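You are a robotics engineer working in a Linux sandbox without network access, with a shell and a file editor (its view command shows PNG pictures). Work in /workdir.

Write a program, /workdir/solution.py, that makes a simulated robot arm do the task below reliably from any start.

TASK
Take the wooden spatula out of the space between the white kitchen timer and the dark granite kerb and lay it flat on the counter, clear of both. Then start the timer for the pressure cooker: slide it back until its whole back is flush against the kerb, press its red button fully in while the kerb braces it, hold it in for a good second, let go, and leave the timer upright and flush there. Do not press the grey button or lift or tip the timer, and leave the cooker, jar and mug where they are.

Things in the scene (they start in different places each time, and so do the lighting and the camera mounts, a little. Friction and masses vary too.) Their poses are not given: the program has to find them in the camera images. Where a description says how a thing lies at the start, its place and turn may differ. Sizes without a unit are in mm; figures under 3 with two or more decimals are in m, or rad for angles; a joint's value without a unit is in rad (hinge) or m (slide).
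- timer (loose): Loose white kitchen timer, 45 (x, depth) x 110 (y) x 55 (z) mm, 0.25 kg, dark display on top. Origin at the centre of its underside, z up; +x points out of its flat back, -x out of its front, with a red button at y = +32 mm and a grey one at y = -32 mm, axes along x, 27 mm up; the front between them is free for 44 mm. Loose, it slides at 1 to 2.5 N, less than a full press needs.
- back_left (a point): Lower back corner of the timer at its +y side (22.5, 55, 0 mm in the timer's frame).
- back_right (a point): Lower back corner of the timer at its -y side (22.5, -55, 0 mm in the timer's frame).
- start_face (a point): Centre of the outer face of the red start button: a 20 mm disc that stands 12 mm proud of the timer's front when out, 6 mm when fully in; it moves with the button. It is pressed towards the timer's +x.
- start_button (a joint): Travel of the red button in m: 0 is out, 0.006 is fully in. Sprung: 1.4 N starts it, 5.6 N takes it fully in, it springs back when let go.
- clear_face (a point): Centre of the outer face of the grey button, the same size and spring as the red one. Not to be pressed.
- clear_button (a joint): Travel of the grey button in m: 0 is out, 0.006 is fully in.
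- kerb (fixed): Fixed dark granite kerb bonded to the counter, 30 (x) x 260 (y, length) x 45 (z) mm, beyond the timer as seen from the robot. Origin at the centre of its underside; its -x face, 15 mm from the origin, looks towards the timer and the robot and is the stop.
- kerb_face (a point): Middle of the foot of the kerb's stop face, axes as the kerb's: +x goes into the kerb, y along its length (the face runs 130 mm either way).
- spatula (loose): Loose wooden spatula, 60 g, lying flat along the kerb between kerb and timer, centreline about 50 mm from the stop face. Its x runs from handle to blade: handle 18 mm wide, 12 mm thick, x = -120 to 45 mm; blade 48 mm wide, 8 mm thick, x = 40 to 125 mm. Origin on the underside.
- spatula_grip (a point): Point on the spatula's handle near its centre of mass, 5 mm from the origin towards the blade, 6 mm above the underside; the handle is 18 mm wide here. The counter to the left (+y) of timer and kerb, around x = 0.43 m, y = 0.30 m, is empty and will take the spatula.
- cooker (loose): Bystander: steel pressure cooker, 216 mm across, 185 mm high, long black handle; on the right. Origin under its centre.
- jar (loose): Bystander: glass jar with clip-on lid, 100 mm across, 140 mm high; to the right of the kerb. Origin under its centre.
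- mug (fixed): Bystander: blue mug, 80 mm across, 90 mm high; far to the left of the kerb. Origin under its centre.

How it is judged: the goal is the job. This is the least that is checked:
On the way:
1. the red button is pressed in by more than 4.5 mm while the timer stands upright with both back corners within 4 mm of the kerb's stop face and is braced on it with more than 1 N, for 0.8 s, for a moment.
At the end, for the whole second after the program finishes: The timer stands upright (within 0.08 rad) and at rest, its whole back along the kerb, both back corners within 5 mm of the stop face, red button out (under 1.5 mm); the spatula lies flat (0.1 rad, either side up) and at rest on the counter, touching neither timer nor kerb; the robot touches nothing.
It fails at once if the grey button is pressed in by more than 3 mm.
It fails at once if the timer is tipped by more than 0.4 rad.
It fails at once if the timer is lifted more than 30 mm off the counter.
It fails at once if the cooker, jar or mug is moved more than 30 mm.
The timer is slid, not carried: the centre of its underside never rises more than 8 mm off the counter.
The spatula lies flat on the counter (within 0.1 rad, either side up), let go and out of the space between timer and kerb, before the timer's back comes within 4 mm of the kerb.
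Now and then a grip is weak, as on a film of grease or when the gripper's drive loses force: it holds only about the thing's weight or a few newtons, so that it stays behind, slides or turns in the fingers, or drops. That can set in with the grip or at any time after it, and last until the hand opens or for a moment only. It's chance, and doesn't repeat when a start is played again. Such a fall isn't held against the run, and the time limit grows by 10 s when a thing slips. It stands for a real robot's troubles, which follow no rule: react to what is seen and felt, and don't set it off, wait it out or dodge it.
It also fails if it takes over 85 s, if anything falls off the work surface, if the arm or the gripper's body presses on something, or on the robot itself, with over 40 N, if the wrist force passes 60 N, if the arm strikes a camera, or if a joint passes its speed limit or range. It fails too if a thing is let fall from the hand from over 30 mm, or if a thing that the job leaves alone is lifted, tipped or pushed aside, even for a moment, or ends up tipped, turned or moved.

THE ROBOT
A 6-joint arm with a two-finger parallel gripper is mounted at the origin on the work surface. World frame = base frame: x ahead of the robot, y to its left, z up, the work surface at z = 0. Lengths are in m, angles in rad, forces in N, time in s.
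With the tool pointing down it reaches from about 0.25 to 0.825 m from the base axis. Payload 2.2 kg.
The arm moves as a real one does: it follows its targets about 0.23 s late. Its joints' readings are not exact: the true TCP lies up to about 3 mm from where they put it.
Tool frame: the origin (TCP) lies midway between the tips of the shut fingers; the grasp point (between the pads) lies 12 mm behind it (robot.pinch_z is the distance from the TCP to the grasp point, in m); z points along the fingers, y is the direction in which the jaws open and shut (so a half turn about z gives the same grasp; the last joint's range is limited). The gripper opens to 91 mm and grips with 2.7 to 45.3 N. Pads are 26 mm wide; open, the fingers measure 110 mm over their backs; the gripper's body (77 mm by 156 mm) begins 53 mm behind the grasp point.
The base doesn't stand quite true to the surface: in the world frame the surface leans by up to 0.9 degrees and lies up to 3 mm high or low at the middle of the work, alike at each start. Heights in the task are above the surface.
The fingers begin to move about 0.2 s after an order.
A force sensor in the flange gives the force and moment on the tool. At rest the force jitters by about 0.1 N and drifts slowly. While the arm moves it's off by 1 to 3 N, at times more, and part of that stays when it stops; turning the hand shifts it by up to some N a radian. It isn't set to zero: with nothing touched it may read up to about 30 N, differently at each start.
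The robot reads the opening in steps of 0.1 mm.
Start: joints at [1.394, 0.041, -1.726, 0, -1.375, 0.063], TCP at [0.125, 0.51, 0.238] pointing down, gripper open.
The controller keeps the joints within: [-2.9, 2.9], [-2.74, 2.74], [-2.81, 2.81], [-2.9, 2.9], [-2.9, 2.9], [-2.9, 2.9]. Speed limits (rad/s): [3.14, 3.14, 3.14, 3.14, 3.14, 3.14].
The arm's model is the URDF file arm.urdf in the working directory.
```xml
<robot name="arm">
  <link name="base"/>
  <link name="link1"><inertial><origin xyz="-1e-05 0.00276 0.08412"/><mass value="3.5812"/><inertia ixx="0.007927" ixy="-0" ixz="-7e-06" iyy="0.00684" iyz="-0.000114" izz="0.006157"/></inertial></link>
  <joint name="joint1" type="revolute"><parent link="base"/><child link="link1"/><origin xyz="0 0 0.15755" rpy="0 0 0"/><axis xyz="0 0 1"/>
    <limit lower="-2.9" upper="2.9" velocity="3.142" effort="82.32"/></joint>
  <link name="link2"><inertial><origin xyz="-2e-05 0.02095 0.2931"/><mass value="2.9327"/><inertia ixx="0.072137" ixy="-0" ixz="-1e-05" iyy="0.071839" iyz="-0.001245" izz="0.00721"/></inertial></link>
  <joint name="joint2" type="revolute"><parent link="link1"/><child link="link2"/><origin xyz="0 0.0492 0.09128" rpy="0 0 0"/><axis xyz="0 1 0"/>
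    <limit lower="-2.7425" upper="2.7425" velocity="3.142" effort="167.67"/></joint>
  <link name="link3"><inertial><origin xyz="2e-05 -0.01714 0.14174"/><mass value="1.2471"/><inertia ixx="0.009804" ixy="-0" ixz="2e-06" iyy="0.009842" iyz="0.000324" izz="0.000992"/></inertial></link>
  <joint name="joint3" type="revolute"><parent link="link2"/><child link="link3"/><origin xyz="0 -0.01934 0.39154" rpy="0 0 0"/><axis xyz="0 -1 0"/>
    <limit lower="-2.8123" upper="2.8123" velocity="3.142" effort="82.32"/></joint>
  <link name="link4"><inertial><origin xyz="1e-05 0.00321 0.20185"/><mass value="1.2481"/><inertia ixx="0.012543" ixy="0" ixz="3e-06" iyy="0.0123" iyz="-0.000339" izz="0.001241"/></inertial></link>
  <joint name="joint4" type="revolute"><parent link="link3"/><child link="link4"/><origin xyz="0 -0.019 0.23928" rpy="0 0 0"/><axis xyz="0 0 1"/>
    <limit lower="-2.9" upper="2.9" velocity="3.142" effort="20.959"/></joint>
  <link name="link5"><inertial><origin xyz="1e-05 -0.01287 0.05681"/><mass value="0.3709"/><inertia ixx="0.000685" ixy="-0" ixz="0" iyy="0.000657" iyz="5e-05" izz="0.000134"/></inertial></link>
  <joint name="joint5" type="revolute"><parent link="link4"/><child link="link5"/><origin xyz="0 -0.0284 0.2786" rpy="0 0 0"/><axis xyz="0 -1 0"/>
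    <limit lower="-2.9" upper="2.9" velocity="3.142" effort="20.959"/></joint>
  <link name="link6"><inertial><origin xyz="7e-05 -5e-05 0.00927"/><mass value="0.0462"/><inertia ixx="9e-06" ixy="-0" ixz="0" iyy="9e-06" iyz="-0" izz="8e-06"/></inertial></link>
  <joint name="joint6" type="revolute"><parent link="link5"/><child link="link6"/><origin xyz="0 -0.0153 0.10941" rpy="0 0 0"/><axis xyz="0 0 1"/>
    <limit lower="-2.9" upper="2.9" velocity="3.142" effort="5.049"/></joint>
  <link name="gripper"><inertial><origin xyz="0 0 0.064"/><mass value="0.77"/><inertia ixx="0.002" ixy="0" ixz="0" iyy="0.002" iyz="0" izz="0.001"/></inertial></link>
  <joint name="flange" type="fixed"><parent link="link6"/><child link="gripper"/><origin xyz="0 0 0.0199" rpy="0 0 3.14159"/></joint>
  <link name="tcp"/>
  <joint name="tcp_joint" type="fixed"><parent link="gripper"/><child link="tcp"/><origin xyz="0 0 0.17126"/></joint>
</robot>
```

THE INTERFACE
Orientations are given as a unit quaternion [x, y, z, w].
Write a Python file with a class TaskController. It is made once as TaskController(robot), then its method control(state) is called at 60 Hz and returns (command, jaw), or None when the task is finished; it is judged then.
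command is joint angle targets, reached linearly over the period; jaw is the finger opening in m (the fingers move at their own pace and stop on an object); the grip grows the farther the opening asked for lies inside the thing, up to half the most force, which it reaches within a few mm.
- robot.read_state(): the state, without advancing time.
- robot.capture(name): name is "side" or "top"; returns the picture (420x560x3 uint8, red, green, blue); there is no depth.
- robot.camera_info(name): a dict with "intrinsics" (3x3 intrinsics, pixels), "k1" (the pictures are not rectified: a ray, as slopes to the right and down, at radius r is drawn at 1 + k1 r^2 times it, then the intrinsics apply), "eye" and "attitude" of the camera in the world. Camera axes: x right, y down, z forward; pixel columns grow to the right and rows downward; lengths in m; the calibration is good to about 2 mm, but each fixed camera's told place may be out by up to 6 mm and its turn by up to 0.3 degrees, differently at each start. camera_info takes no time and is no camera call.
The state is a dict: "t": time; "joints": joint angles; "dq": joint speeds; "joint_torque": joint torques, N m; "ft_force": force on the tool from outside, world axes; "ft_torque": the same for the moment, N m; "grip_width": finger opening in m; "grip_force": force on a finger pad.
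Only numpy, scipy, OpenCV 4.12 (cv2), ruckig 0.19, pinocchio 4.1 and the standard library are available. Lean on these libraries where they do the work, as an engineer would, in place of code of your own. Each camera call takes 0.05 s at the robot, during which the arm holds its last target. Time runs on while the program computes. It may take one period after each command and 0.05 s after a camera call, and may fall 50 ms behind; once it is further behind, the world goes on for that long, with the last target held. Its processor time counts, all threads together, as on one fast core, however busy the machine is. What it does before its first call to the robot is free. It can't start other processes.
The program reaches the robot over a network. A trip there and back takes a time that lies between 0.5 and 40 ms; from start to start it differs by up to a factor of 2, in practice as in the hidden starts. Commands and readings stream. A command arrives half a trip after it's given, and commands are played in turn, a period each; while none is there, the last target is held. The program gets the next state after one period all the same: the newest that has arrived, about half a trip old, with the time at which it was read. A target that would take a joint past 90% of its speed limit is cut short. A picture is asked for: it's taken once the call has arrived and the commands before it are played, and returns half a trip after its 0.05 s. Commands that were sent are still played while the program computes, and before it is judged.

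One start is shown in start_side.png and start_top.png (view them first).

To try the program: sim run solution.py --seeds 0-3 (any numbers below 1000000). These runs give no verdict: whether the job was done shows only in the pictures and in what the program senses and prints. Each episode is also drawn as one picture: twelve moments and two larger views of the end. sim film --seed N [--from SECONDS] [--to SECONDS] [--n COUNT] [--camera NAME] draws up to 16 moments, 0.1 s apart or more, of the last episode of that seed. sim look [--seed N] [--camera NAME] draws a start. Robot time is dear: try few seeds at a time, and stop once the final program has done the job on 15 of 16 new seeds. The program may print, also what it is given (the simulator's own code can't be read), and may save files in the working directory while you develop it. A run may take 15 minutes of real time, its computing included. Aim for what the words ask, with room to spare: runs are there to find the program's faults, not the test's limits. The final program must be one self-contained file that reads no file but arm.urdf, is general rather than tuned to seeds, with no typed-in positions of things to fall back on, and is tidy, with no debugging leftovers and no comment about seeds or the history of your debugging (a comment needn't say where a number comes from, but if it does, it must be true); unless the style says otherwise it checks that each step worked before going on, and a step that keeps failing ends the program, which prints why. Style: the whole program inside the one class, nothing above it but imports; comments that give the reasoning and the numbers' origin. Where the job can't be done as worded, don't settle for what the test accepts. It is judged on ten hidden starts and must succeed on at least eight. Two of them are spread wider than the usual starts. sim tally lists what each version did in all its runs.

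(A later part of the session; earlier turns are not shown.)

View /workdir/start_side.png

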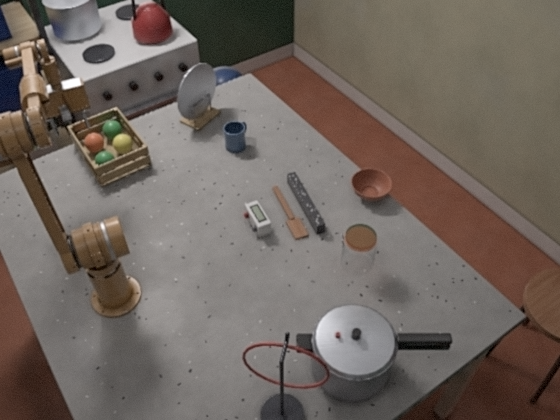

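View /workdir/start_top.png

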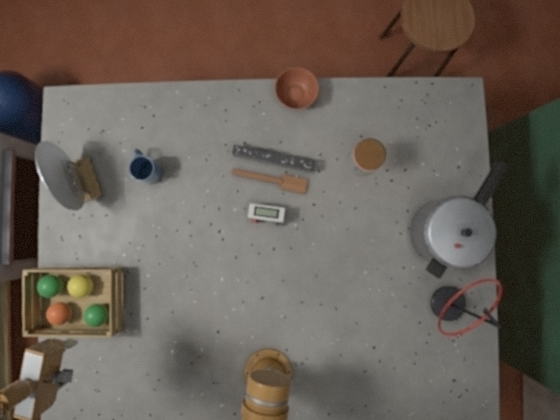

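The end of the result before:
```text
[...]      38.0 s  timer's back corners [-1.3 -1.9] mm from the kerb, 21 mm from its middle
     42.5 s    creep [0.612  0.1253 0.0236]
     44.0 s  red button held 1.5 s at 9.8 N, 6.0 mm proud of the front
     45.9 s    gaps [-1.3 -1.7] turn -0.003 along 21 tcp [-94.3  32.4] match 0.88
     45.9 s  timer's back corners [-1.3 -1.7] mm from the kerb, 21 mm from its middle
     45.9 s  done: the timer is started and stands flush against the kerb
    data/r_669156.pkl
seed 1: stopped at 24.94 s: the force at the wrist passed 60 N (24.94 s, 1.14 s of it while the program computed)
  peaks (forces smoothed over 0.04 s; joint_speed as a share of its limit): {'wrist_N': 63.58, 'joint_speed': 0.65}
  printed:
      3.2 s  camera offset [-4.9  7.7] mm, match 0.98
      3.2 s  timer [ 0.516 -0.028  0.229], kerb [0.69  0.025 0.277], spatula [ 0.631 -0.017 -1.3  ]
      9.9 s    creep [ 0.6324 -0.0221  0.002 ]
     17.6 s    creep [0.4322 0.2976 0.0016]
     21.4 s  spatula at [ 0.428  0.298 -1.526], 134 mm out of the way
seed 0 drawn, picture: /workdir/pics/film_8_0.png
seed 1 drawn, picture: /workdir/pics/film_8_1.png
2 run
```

```bash
cd /workdir; sim film --seed 1 --from 21.4 --to 25 --n 12 --camera side;sim film --seed 1 --from 21.4 --to 25 --n 12 --camera top
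```

```text
picture: /workdir/pics/part_0_1.png
picture: /workdir/pics/part_1_1.png
```

View /workdir/pics/part_0_1.png

View /workdir/pics/part_1_1.png

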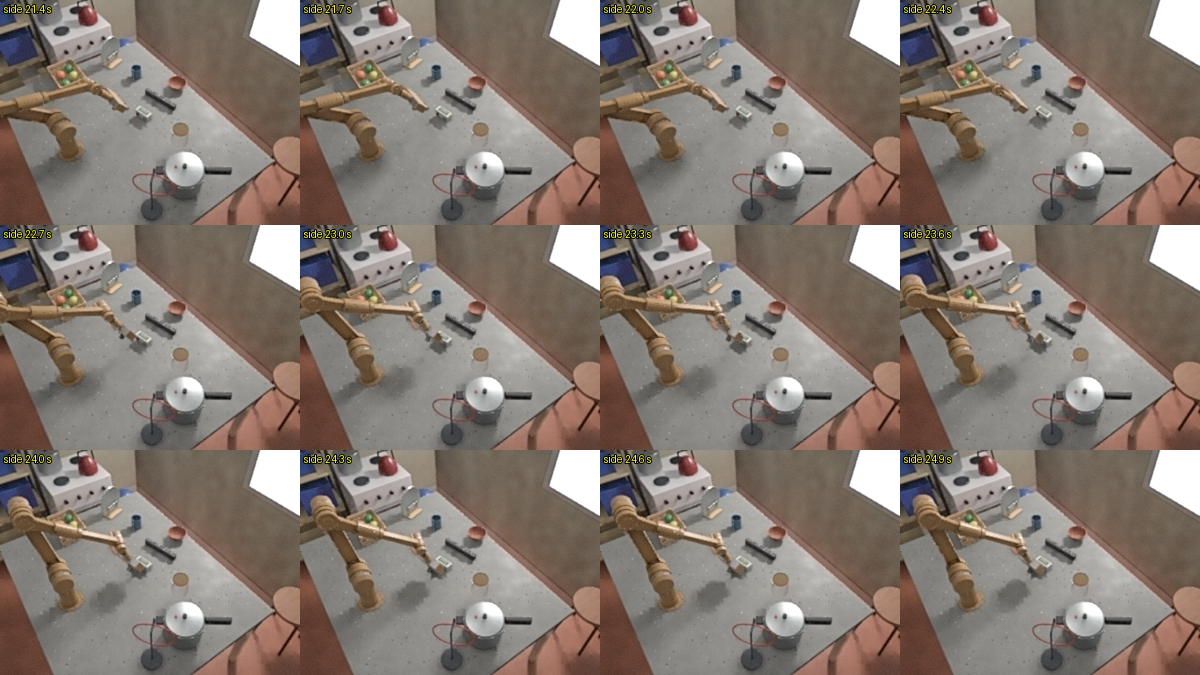

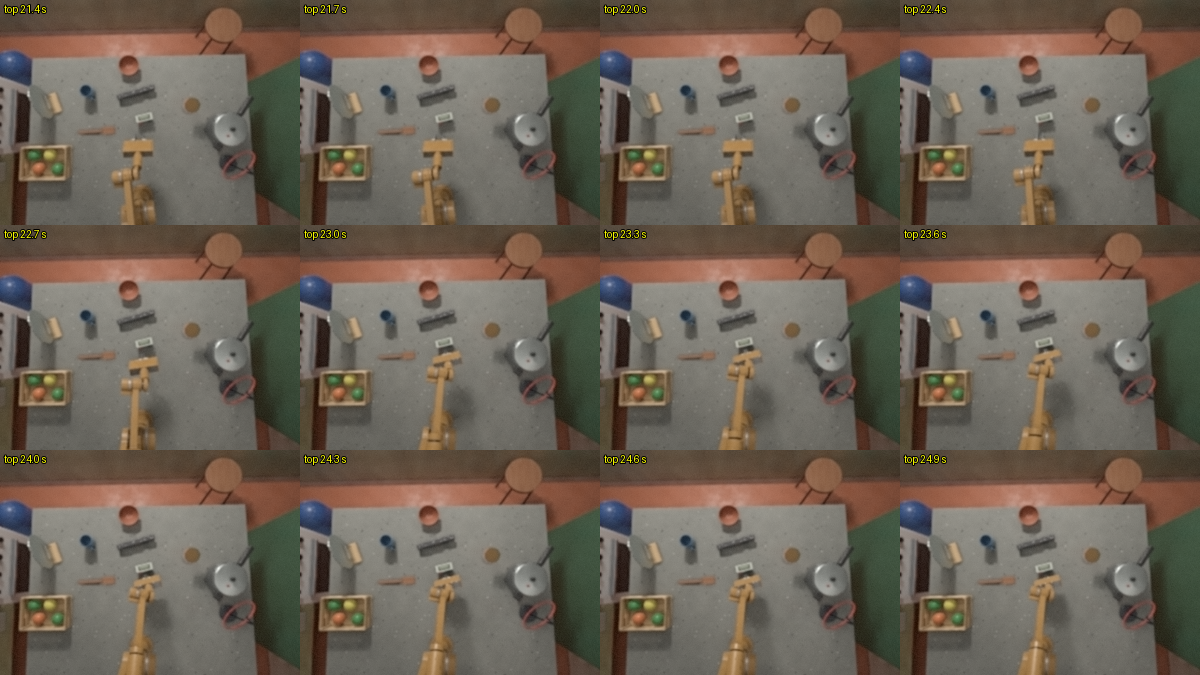

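```bash
cd /workdir; python -c "
import pickle,numpy as np
np.set_printoptions(suppress=True,precision=1,linewidth=150,threshold=100000)
L=pickle.load(open('data/r_669156.pkl','rb'))['log']
print(L[(L[:,0]>24.3)&(L[:,0]<32)][::4])
print(L[(L[:,0]>33)][::10])
"; sim film --seed 1 --from 24.4 --to 25 --n 2 --camera side
```

```text
[[ 24.3 457.7 126.8  80.5 439.7  82.1  97.8   9.6 -10.7   6.    0.4   0. ]
 [ 24.4 459.6 132.   78.  444.4  94.4  92.    8.4 -10.9   5.7   0.4   0. ]
 [ 24.4 460.5 134.2  77.  448.7 105.6  86.7   8.9 -11.6   5.6   0.4   0. ]
 [ 24.5 460.7 134.7  76.8 452.2 114.9  82.2   9.  -12.1   5.    0.4   0. ]
 [ 24.6 460.7 134.7  76.8 454.7 121.7  78.8  10.  -11.    5.5   0.4   0. ]
 [ 24.6 460.7 134.7  76.8 456.3 126.1  76.6   9.4 -10.9   4.7   0.4   0. ]
 [ 24.7 460.7 134.7  76.8 457.6 128.9  75.9   8.7 -11.3   4.4   0.4   0. ]
 [ 24.8 460.7 134.7  76.7 458.8 130.8  76.1  -0.2  -0.3  -0.2   0.4   0. ]
 [ 24.9 460.7 134.7  75.8 459.7 132.2  76.4   0.3  -0.3  -0.4   0.4   0. ]
 [ 24.9 460.7 134.7  72.3 460.2 133.   76.7   0.3  -0.3  -0.1   0.4   0. ]
 [ 25.  460.7 134.7  66.8 460.4 133.6  76.6   0.4  -0.4   0.    0.4   0. ]
 [ 25.1 460.7 134.7  60.8 460.1 133.7  75.4   0.6  -0.4  -0.1   0.4   0. ]
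 [ 25.1 460.7 134.7  54.8 459.9 133.8  73.1  -0.1  -0.5  -0.4   0.4   0. ]
 [ 25.2 460.7 134.7  48.8 461.8 134.9  70.6   0.1  -0.7   0.1   0.4   0. ]
 [ 25.2 460.7 134.7  42.8 463.7 136.1  67.3   1.   -1.5   0.8   0.4   0. ]
 [ 25.3 460.7 134.7  36.8 464.5 136.7  62.4   0.5  -0.6   0.9   0.4   0. ]
 [ 25.4 460.7 134.7  30.8 463.7 136.4  55.7  -0.3  -0.3   0.6   0.4   0. ]
 [ 25.4 460.7 134.7  24.8 462.6 136.   48.7   0.1   0.2  -0.1   0.4   0. ]
 [ 25.5 460.7 134.7  18.9 461.8 135.8  41.9   0.9  -0.4  -0.2   0.4   0. ]
 [ 25.6 460.7 134.7  14.2 461.3 135.8  35.5   1.3  -0.7  -0.6   0.4   0. ]
 [ 25.6 460.7 134.7  12.1 461.  135.9  29.3   0.5  -0.5  -0.    0.4   0. ]
 [ 25.7 460.7 134.7  11.8 460.7 136.   23.5  -0.6  -0.1   0.3   0.4   0. ]
 [ 25.8 460.7 134.7  11.8 460.3 136.   18.5   0.3   0.2   0.6   0.4   0. ]
 [ 25.9 460.7 134.7  11.8 460.1 135.8  15.2   0.4  -0.5  -0.    0.4   0. ]
 [ 25.9 460.7 134.7  11.8 460.2 135.5  13.5   0.5  -0.   -0.1   0.4   0. ]
 [ 26.  460.7 134.7  11.8 460.4 135.4  12.7   0.5  -0.2   0.6   0.4   0. ]
 [ 26.1 460.7 134.7  11.8 460.6 135.2  12.4   0.5  -0.2   0.6   0.4   0. ]
 [ 26.1 460.7 134.7  11.8 460.7 135.1  12.3   0.4  -0.2   0.7   0.4   0. ]
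 [ 26.2 461.7 134.6  11.8 460.8 135.   12.2   0.5  -0.3   0.3   0.4   0. ]
 [ 26.2 464.7 134.5  11.8 460.8 134.8  12.1   0.4  -0.3   0.2   0.4   0. ]
 [ 26.3 468.7 134.3  11.8 460.8 134.7  11.8   0.4  -0.1   0.1   0.4   0. ]
 [ 26.4 472.7 134.   11.8 460.6 133.9  10.7   0.4  -0.8   0.3   0.4   0. ]
 [ 26.4 476.6 133.8  11.8 460.2 132.2   8.6   0.5  -0.7  -0.    0.4   0. ]
 [ 26.5 480.4 133.6  11.8 462.3 131.4   7.8  -0.2   0.   -0.1   0.4   0. ]
 [ 26.6 482.5 133.5  11.8 467.  131.7   8.7   0.2  -0.6  -0.4   0.4   0. ]
 [ 26.6 482.8 133.5  11.8 472.  132.3   9.8  -0.    0.5   0.1   0.4   0. ]
 [ 26.7 482.8 133.5  11.8 476.2 132.7  10.5   0.1   0.2  -0.1   0.4   0. ]
 [ 26.8 482.8 133.5  11.8 479.1 132.9  11.    0.4  -0.8  -0.3   0.4   0. ]
 [ 26.9 482.8 133.5  11.8 480.7 133.   11.2  -0.3  -0.3  -0.1   0.4   0. ]
 [ 26.9 482.8 133.5  11.8 481.6 133.1  11.3  -0.1  -0.3  -0.3   0.4   0. ]
 [ 27.  483.1 133.4  11.8 482.  133.2  11.4  -0.1   0.1  -0.    0.4   0. ]
 [ 27.1 484.9 133.1  11.8 482.3 133.2  11.5   0.2   0.1   0.3   0.4   0. ]
 [ 27.1 487.4 132.5  11.8 482.6 133.3  11.6   0.5   0.3  -0.2   0.4   0. ]
 [ 27.2 489.9 132.   11.8 483.2 133.3  11.7   0.2   0.1   0.1   0.4   0. ]
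 [ 27.2 492.3 131.4  11.8 484.4 133.1  11.7   0.2   0.3  -0.3   0.4   0. ]
 [ 27.3 494.8 130.8  11.8 486.2 132.8  11.7  -0.1   0.5  -0.3   0.4   0.6]
 [ 27.4 497.3 130.2  11.8 488.4 132.3  11.7  -1.1   0.6   0.5   0.4   0.6]
 [ 27.4 499.8 129.6  11.8 490.8 131.9  11.7  -1.    0.5   1.1   0.4   0.6]
 [ 27.5 502.2 129.   11.8 493.2 131.4  11.7  -0.7   1.    1.    0.4   0.6]
 [ 27.6 504.7 128.4  11.8 495.7 130.8  11.7  -0.8   0.8   0.3   0.4   0.5]
 [ 27.6 507.2 127.7  11.8 498.3 130.3  11.7  -1.    0.6   0.5   0.4   0.5]
 [ 27.7 509.6 127.1  11.8 500.8 129.7  11.7  -0.8   0.3  -0.5   0.4   0.5]
 [ 27.8 512.1 126.5  11.8 503.4 129.2  11.7  -0.8   0.5   0.2   0.4   0.4]
 [ 27.9 514.5 125.8  11.8 505.9 128.7  11.7  -0.9   0.5  -0.4   0.4   0.4]
 [ 27.9 517.  125.1  11.8 508.5 128.2  11.8  -0.3  -0.2  -0.8   0.4   0.4]
 [ 28.  519.4 124.5  11.8 511.  127.6  11.8  -0.6  -0.2  -0.6   0.4   0.4]
 [ 28.1 521.9 123.8  11.8 513.3 126.7  11.8  -0.3   0.5  -0.1   0.4   0.4]
 [ 28.1 524.4 123.1  11.8 515.7 126.   11.8  -0.2   0.2  -0.3   0.4   0.4]
 [ 28.2 526.8 122.4  11.8 518.  125.2  11.8  -0.2   0.4  -1.1   0.4   0.4]
 [ 28.2 528.9 121.8  11.8 520.4 124.5  11.8  -1.    0.2  -0.8   0.4   0.4]
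 [ 28.3 529.5 121.6  11.8 522.8 123.7  11.8  -0.9   0.5  -0.4   0.4   0.4]
 [ 28.4 529.5 121.6  11.8 525.2 123.   11.8  -0.4   0.2  -0.4   0.4   0.4]
 [ 28.4 529.5 121.6  11.8 527.1 122.5  11.8  -1.1  -0.1  -0.3   0.4   0.4]
 [ 28.5 529.5 121.6  11.8 528.3 122.1  11.8  -0.7  -0.4  -0.5   0.4   0.4]
 [ 28.6 529.5 121.6  11.8 528.9 121.9  11.8  -0.3  -0.2  -0.6   0.4   0.4]
 [ 28.6 529.5 121.6  11.8 529.2 121.8  11.8  -0.2   0.1  -0.4   0.4   0.4]
 [ 28.7 529.5 121.6  11.8 529.3 121.7  11.8  -0.3   0.2  -0.4   0.4   0.4]
 [ 28.9 529.5 121.7  11.8 529.5 121.7  11.7  -0.5   0.2  -0.5   0.4   0.4]
 [ 29.  529.  121.8  11.8 529.5 121.7  11.8  -0.2   0.3  -0.3   0.4   0.4]
 [ 29.1 527.7 122.1  11.8 529.5 121.7  11.7  -0.6   0.2  -0.4   0.4   0.4]
 [ 29.1 526.8 122.3  11.8 529.5 121.7  11.8  -0.3   0.1  -0.4   0.4   0.4]
 [ 29.2 526.7 122.4  11.8 529.5 121.7  11.7  -0.2  -0.4  -0.3   0.4   0.1]
 [ 29.3 526.7 122.4  11.8 529.3 121.9  11.6   0.1  -0.2   0.    0.4   0. ]
 [ 29.4 526.7 122.4  11.8 529.2 122.   11.7   0.2  -0.1   0.4   0.4   0. ]
 [ 29.4 526.7 122.4  11.8 529.5 122.2  12.5   0.2  -0.4   0.1   0.4   0. ]
 [ 29.5 526.7 122.4  11.8 529.5 122.3  13.1  -0.1   0.2  -0.2   0.4   0. ]
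 [ 29.6 527.2 122.2  11.8 529.1 122.3  13.   -0.1   0.6  -0.4   0.4   0. ]
 [ 29.6 529.4 121.7  11.8 528.4 122.1  12.7  -0.3   0.4  -0.5   0.4   0. ]
 [ 29.7 531.8 121.   11.8 527.9 122.   12.4   0.3   0.1  -0.7   0.4   0. ]
 [ 29.8 534.2 120.3  11.8 528.  122.2  12.4   0.5   0.3  -0.2   0.4   0. ]
 [ 29.8 536.7 119.6  11.8 528.  121.9  12.3   0.2   0.7   0.    0.4   0. ]
 [ 29.9 539.1 118.9  11.8 527.8 120.7  11.3   0.3   0.4  -0.1   0.4   0. ]
 [ 29.9 541.5 118.1  11.8 529.1 119.8  10.4  -0.1   0.5  -0.4   0.4   0.3]
 [ 30.  544.  117.4  11.8 532.  119.5  10.5  -0.7   0.4  -0.6   0.4   0.4]
 [ 30.1 546.4 116.7  11.8 535.4 119.2  10.8  -0.5  -0.   -0.8   0.4   0.4]
 [ 30.1 548.8 115.9  11.8 538.8 118.8  11.1  -1.2  -0.   -0.2   0.4   0.4]
 [ 30.2 551.3 115.1  11.8 541.9 118.3  11.4  -0.8  -0.4  -0.5   0.4   0.4]
 [ 30.3 553.7 114.3  11.8 544.9 117.8  11.6  -0.4   0.4  -0.9   0.4   0.3]
 [ 30.4 556.1 113.6  11.8 547.3 116.8  11.6  -0.6   0.1  -1.    0.4   0.4]
 [ 30.4 558.5 112.8  11.8 549.7 116.   11.7  -0.3   0.2  -1.    0.4   0.4]
 [ 30.5 560.9 112.   11.8 552.1 115.1  11.7  -0.7   0.1  -0.9   0.4   0.4]
 [ 30.6 563.3 111.2  11.8 554.5 114.3  11.7  -0.8  -0.5  -0.5   0.4   0.4]
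 [ 30.6 565.7 110.3  11.8 556.9 113.4  11.7  -0.7  -0.3  -0.8   0.4   0.4]
 [ 30.7 568.1 109.5  11.8 559.3 112.6  11.7  -1.1  -0.1  -0.6   0.4   0.4]
 [ 30.8 570.5 108.7  11.8 561.7 111.8  11.7  -1.6   0.4  -0.7   0.4   0.4]
 [ 30.8 572.3 108.1  11.8 564.1 111.   11.8  -0.8   0.2  -0.7   0.4   0.4]
 [ 30.9 572.7 107.9  11.8 566.5 110.2  11.7  -0.9   0.   -0.6   0.4   0.4]
 [ 30.9 572.7 107.9  11.8 568.8 109.4  11.8  -0.9  -0.3  -0.4   0.4   0.3]
 [ 31.  572.7 107.9  11.8 570.6 108.8  11.8  -0.6  -0.2  -0.5   0.4   0.3]
 [ 31.1 572.7 107.9  11.8 571.6 108.4  11.8  -0.7  -0.2  -0.8   0.4   0.4]
 [ 31.1 572.7 107.9  11.8 572.2 108.1  11.7  -0.7  -0.3  -0.6   0.4   0.4]
 [ 31.2 572.7 107.9  11.8 572.4 108.1  11.8  -0.6  -0.1  -0.5   0.4   0.4]
 [ 31.3 572.7 107.9  11.8 572.5 108.   11.7  -0.5  -0.   -0.9   0.4   0.4]
 [ 31.5 572.7 108.   11.8 572.7 108.   11.8  -0.5  -0.1  -0.7   0.4   0.4]
 [ 31.6 572.2 108.7  11.8 572.7 108.   11.8  -0.6  -0.2  -0.7   0.4   0.4]
 [ 31.6 571.3 109.9  11.8 572.7 108.   11.8  -0.6  -0.4  -0.8   0.4   0.4]
 [ 31.7 570.7 110.9  11.8 572.7 108.   11.8  -0.6  -0.1  -0.8   0.4   0.4]
 [ 31.8 570.6 111.1  11.8 572.6 108.1  11.7  -0.1  -0.2  -0.2   0.4   0. ]
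 [ 31.9 570.6 111.1  11.8 572.4 108.2  11.6   0.2  -0.1   0.1   0.4   0. ]
 [ 31.9 570.6 111.1  11.8 572.3 108.4  11.5   0.1  -0.3  -0.2   0.4   0. ]
 [ 32.  570.6 111.1  11.8 572.2 108.4  11.4   0.   -0.3  -0.    0.4   0. ]]
[[ 33.  597.9  98.9  11.8 593.1 101.6  11.6  -1.    0.2  -0.5   0.4   0.3]
 [ 33.2 597.9  98.9  11.8 596.9  99.5  11.7   0.    0.5  -0.5   0.4   0.3]
 [ 33.4 597.9  98.9  11.8 597.7  99.   11.7  -0.4   0.2  -0.6   0.4   0.4]
 [ 33.7 597.1  98.4  11.8 597.9  99.   11.8  -0.7   0.3  -0.8   0.4   0.3]
 [ 33.9 594.   96.7  11.8 597.9  98.7  11.7  -0.1   0.4   0.    0.4   0.3]
 [ 34.  594.   96.6  11.8 597.8  97.7  12.4  -0.5  -0.2  -0.2   0.4   0.3]
 [ 34.2 594.   96.6  11.8 595.9  96.9  12.5  -0.   -0.3   0.2   0.4   0. ]
 [ 34.4 594.1  96.6  11.8 594.6  96.6  12.1   0.5   0.2  -0.1   0.4   0. ]
 [ 34.5 596.   96.   11.8 594.3  96.6  11.9   0.3   0.1   0.2   0.4   0. ]
 [ 34.7 598.1  95.4  11.8 594.4  96.1  11.9   0.1   0.3   0.5   0.4   0. ]
 [ 34.9 600.2  94.8  11.8 594.3  95.2  11.   -0.3   0.5   0.    0.4   0. ]
 [ 35.  602.1  94.2  11.8 597.9  95.3  11.1  -1.    0.2  -0.8   0.4   0.4]
 [ 35.2 602.6  94.   11.8 600.3  94.8  11.1  -0.9  -0.2  -0.6   0.4   0.4]
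 [ 35.4 603.2  93.8  11.8 601.6  94.4  11.2  -1.1   0.   -0.4   0.4   0.4]
 [ 35.5 603.9  93.6  11.8 602.7  94.   11.6  -1.   -0.2  -0.7   0.4   0.4]
 [ 35.7 604.5  93.4  11.8 603.5  93.8  11.7  -0.8   0.1  -0.8   0.4   0.4]
 [ 35.9 605.2  93.2  11.8 604.2  93.5  11.8  -1.4   0.3  -0.8   0.4   0.4]
 [ 36.  605.8  93.1  11.8 604.9  93.3  11.8  -1.2   0.   -0.2   0.4   0.4]
 [ 36.2 606.4  92.9  11.8 605.6  93.   11.9  -1.    0.3  -0.5   0.4   0.4]
 [ 36.4 607.1  92.7  11.8 606.3  92.8  11.9  -1.1   0.2  -0.9   0.4   0.4]
 [ 36.5 607.7  92.5  11.8 607.   92.5  11.9  -1.    0.2  -0.9   0.4   0.4]
 [ 36.7 608.3  92.3  11.8 607.6  92.3  11.9  -1.3   0.3  -0.5   0.4   0.5]
 [ 36.9 609.   92.1  11.8 608.1  92.4  11.9  -1.6   0.5   0.1   0.4   0.8]
 [ 37.  609.6  91.9  11.8 608.3  92.4  11.8  -4.5   1.6   2.5   0.4   2.5]
 [ 37.2 607.4  92.6  11.8 608.4  92.3  11.7  -8.4   2.    5.8   0.4   4.4]
 [ 37.4 600.   94.8  11.8 608.4  92.4  11.7  -8.5   2.    5.9   0.4   4.3]
 [ 37.5 592.   97.2  11.8 607.   92.6  12.3   0.1  -0.8  -0.4   0.4   0. ]
 [ 37.7 589.2  98.1  11.8 597.6  94.1  12.   -0.2  -0.8   0.2   0.4   0. ]
 [ 37.9 589.2  98.1  11.8 591.3  96.8  12.   -0.2  -0.1   0.    0.4   0. ]
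 [ 38.2 589.2  98.2  11.8 589.4  98.1  11.8   0.2  -0.4  -0.1   0.4   0. ]
 [ 38.4 591.2 105.4  14.6 589.3  98.2  11.8   0.4  -0.5   0.1   0.4   0. ]
 [ 38.5 594.5 117.5  19.2 588.5 102.2  11.8   0.1  -0.5   0.3   0.4   0. ]
 [ 38.7 597.3 128.2  23.2 591.1 111.9  17.1  -0.1  -0.4  -0.6   0.4   0. ]
 [ 38.9 597.8 129.5  23.8 595.8 123.3  22.   -0.3   0.1   0.3   0.4   0. ]
 [ 39.  601.8 128.3  23.8 597.5 128.4  23.5  -0.2   0.1   0.1   0.4   0. ]
 [ 39.2 602.5 128.1  23.8 600.  129.3  23.8  -0.6   0.1  -0.3   0.4   0. ]
 [ 39.4 602.5 128.1  23.8 601.9 130.   23.9  -0.3   0.1  -0.    0.4   0. ]
 [ 39.5 602.5 128.1  23.8 602.2 129.4  23.8  -0.5   0.   -0.1   0.4   0. ]
 [ 39.7 602.7 128.1  23.8 602.4 128.6  23.8   0.    0.    0.2   0.4   0. ]
 [ 39.9 603.4 127.9  23.8 602.6 128.1  23.8  -0.    0.    0.2   0.4   0. ]
 [ 40.  604.  127.7  23.8 603.1 127.9  23.8   0.   -0.   -0.2   0.4   0. ]
 [ 40.2 604.7 127.5  23.8 603.8 127.7  23.8   0.   -0.    0.1   0.4   0. ]
 [ 40.4 605.3 127.3  23.8 604.4 127.5  23.7  -0.1  -0.2  -0.1   0.4   0. ]
 [ 40.5 605.9 127.1  23.8 605.  127.4  23.7  -0.   -0.1   0.    0.4   0. ]
 [ 40.7 606.6 126.9  23.8 605.6 127.2  23.8   0.   -0.1   0.2   0.4   0. ]
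 [ 40.9 607.2 126.7  23.8 606.1 127.1  23.7  -1.8   0.6   1.    0.4   0.7]
 [ 41.  607.9 126.5  23.8 606.7 126.9  23.7  -2.3   0.5   1.2   0.4   1. ]
 [ 41.2 608.5 126.3  23.8 607.3 126.7  23.7  -2.2   0.3   1.3   0.4   1.2]
 [ 41.4 609.1 126.1  23.8 608.  126.5  23.6  -2.7   0.6   1.3   0.4   1.4]
 [ 41.5 609.8 125.9  23.8 608.6 126.3  23.6  -3.3   0.7   1.3   0.4   1.7]
 [ 41.7 610.4 125.7  23.8 609.3 126.1  23.6  -3.9   0.8   1.6   0.4   1.9]
 [ 41.9 611.  125.5  23.8 609.9 125.9  23.6  -4.4   1.1   1.7   0.4   2.1]
 [ 42.  611.7 125.3  23.8 610.5 125.7  23.6  -4.4   1.1   1.9   0.4   2.3]
 [ 42.2 612.3 125.2  23.8 611.1 125.5  23.6  -4.6   1.1   1.8   0.4   2.5]
 [ 42.4 613.  125.   23.8 611.8 125.3  23.6  -5.3   0.8   2.3   0.4   2.8]
 [ 42.5 613.6 124.8  23.8 612.  125.2  23.5  -7.8   1.7   4.2   0.4   4.2]
 [ 42.7 612.1 125.2  23.8 612.1 125.2  23.5  -9.6   2.3   5.8   0.4   5. ]
 [ 42.9 612.2 125.2  23.8 612.1 125.2  23.5  -9.6   2.2   5.9   0.4   5. ]
 [ 43.  612.2 125.2  23.8 612.1 125.2  23.5  -9.8   2.1   5.8   0.4   5. ]
 [ 43.2 612.3 125.2  23.8 612.1 125.3  23.5  -9.6   2.1   5.8   0.4   5. ]
 [ 43.4 612.3 125.2  23.8 612.  125.2  23.5  -9.7   2.    5.6   0.4   5. ]
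 [ 43.5 612.4 125.1  23.8 612.1 125.2  23.5  -9.8   2.1   5.8   0.4   5. ]
 [ 43.7 612.4 125.1  23.8 612.1 125.2  23.5  -9.7   2.1   5.9   0.4   5. ]
 [ 43.9 612.5 125.1  23.8 612.1 125.2  23.5  -9.7   2.2   5.9   0.4   5. ]
 [ 44.  612.5 125.1  23.8 612.1 125.2  23.5  -9.7   2.1   5.9   0.4   5. ]
 [ 44.2 609.8 125.9  23.8 612.1 125.2  23.5  -9.6   2.2   5.9   0.4   5. ]
 [ 44.4 605.  127.4  23.8 612.1 125.2  23.5  -9.8   2.1   5.8   0.4   5. ]
 [ 44.5 600.2 128.8  23.8 610.7 125.6  23.7  -3.9   2.6  -0.1   0.4   2.4]
 [ 44.7 597.7 129.6  23.8 605.4 126.4  23.9  -0.2   0.6  -0.8   0.4   0. ]
 [ 44.9 595.3 130.3  27.7 600.5 127.8  24.3   0.   -0.   -0.3   0.4   0. ]
 [ 45.  584.2 133.5  45.9 597.8 129.8  26.3   0.8  -0.7  -0.3   0.4   0. ]
 [ 45.2 571.4 137.2  67.  590.2 132.   39.    0.3  -1.   -0.3   0.4   0. ]
 [ 45.4 561.  140.2  84.1 578.5 135.9  58.5   0.6  -0.2  -0.4   0.4   0. ]
 [ 45.5 559.4 140.7  86.8 567.5 139.3  77.3  -0.1  -1.1   0.1   0.4   0. ]
 [ 45.7 559.4 140.7  86.8 561.7 140.7  85.4  -0.2  -0.1   0.    0.4   0. ]
 [ 45.9 559.4 140.7  86.8 559.8 140.6  86.2   0.2  -0.2  -0.    0.4   0. ]]
picture: /workdir/pics/part_2_1.png
```

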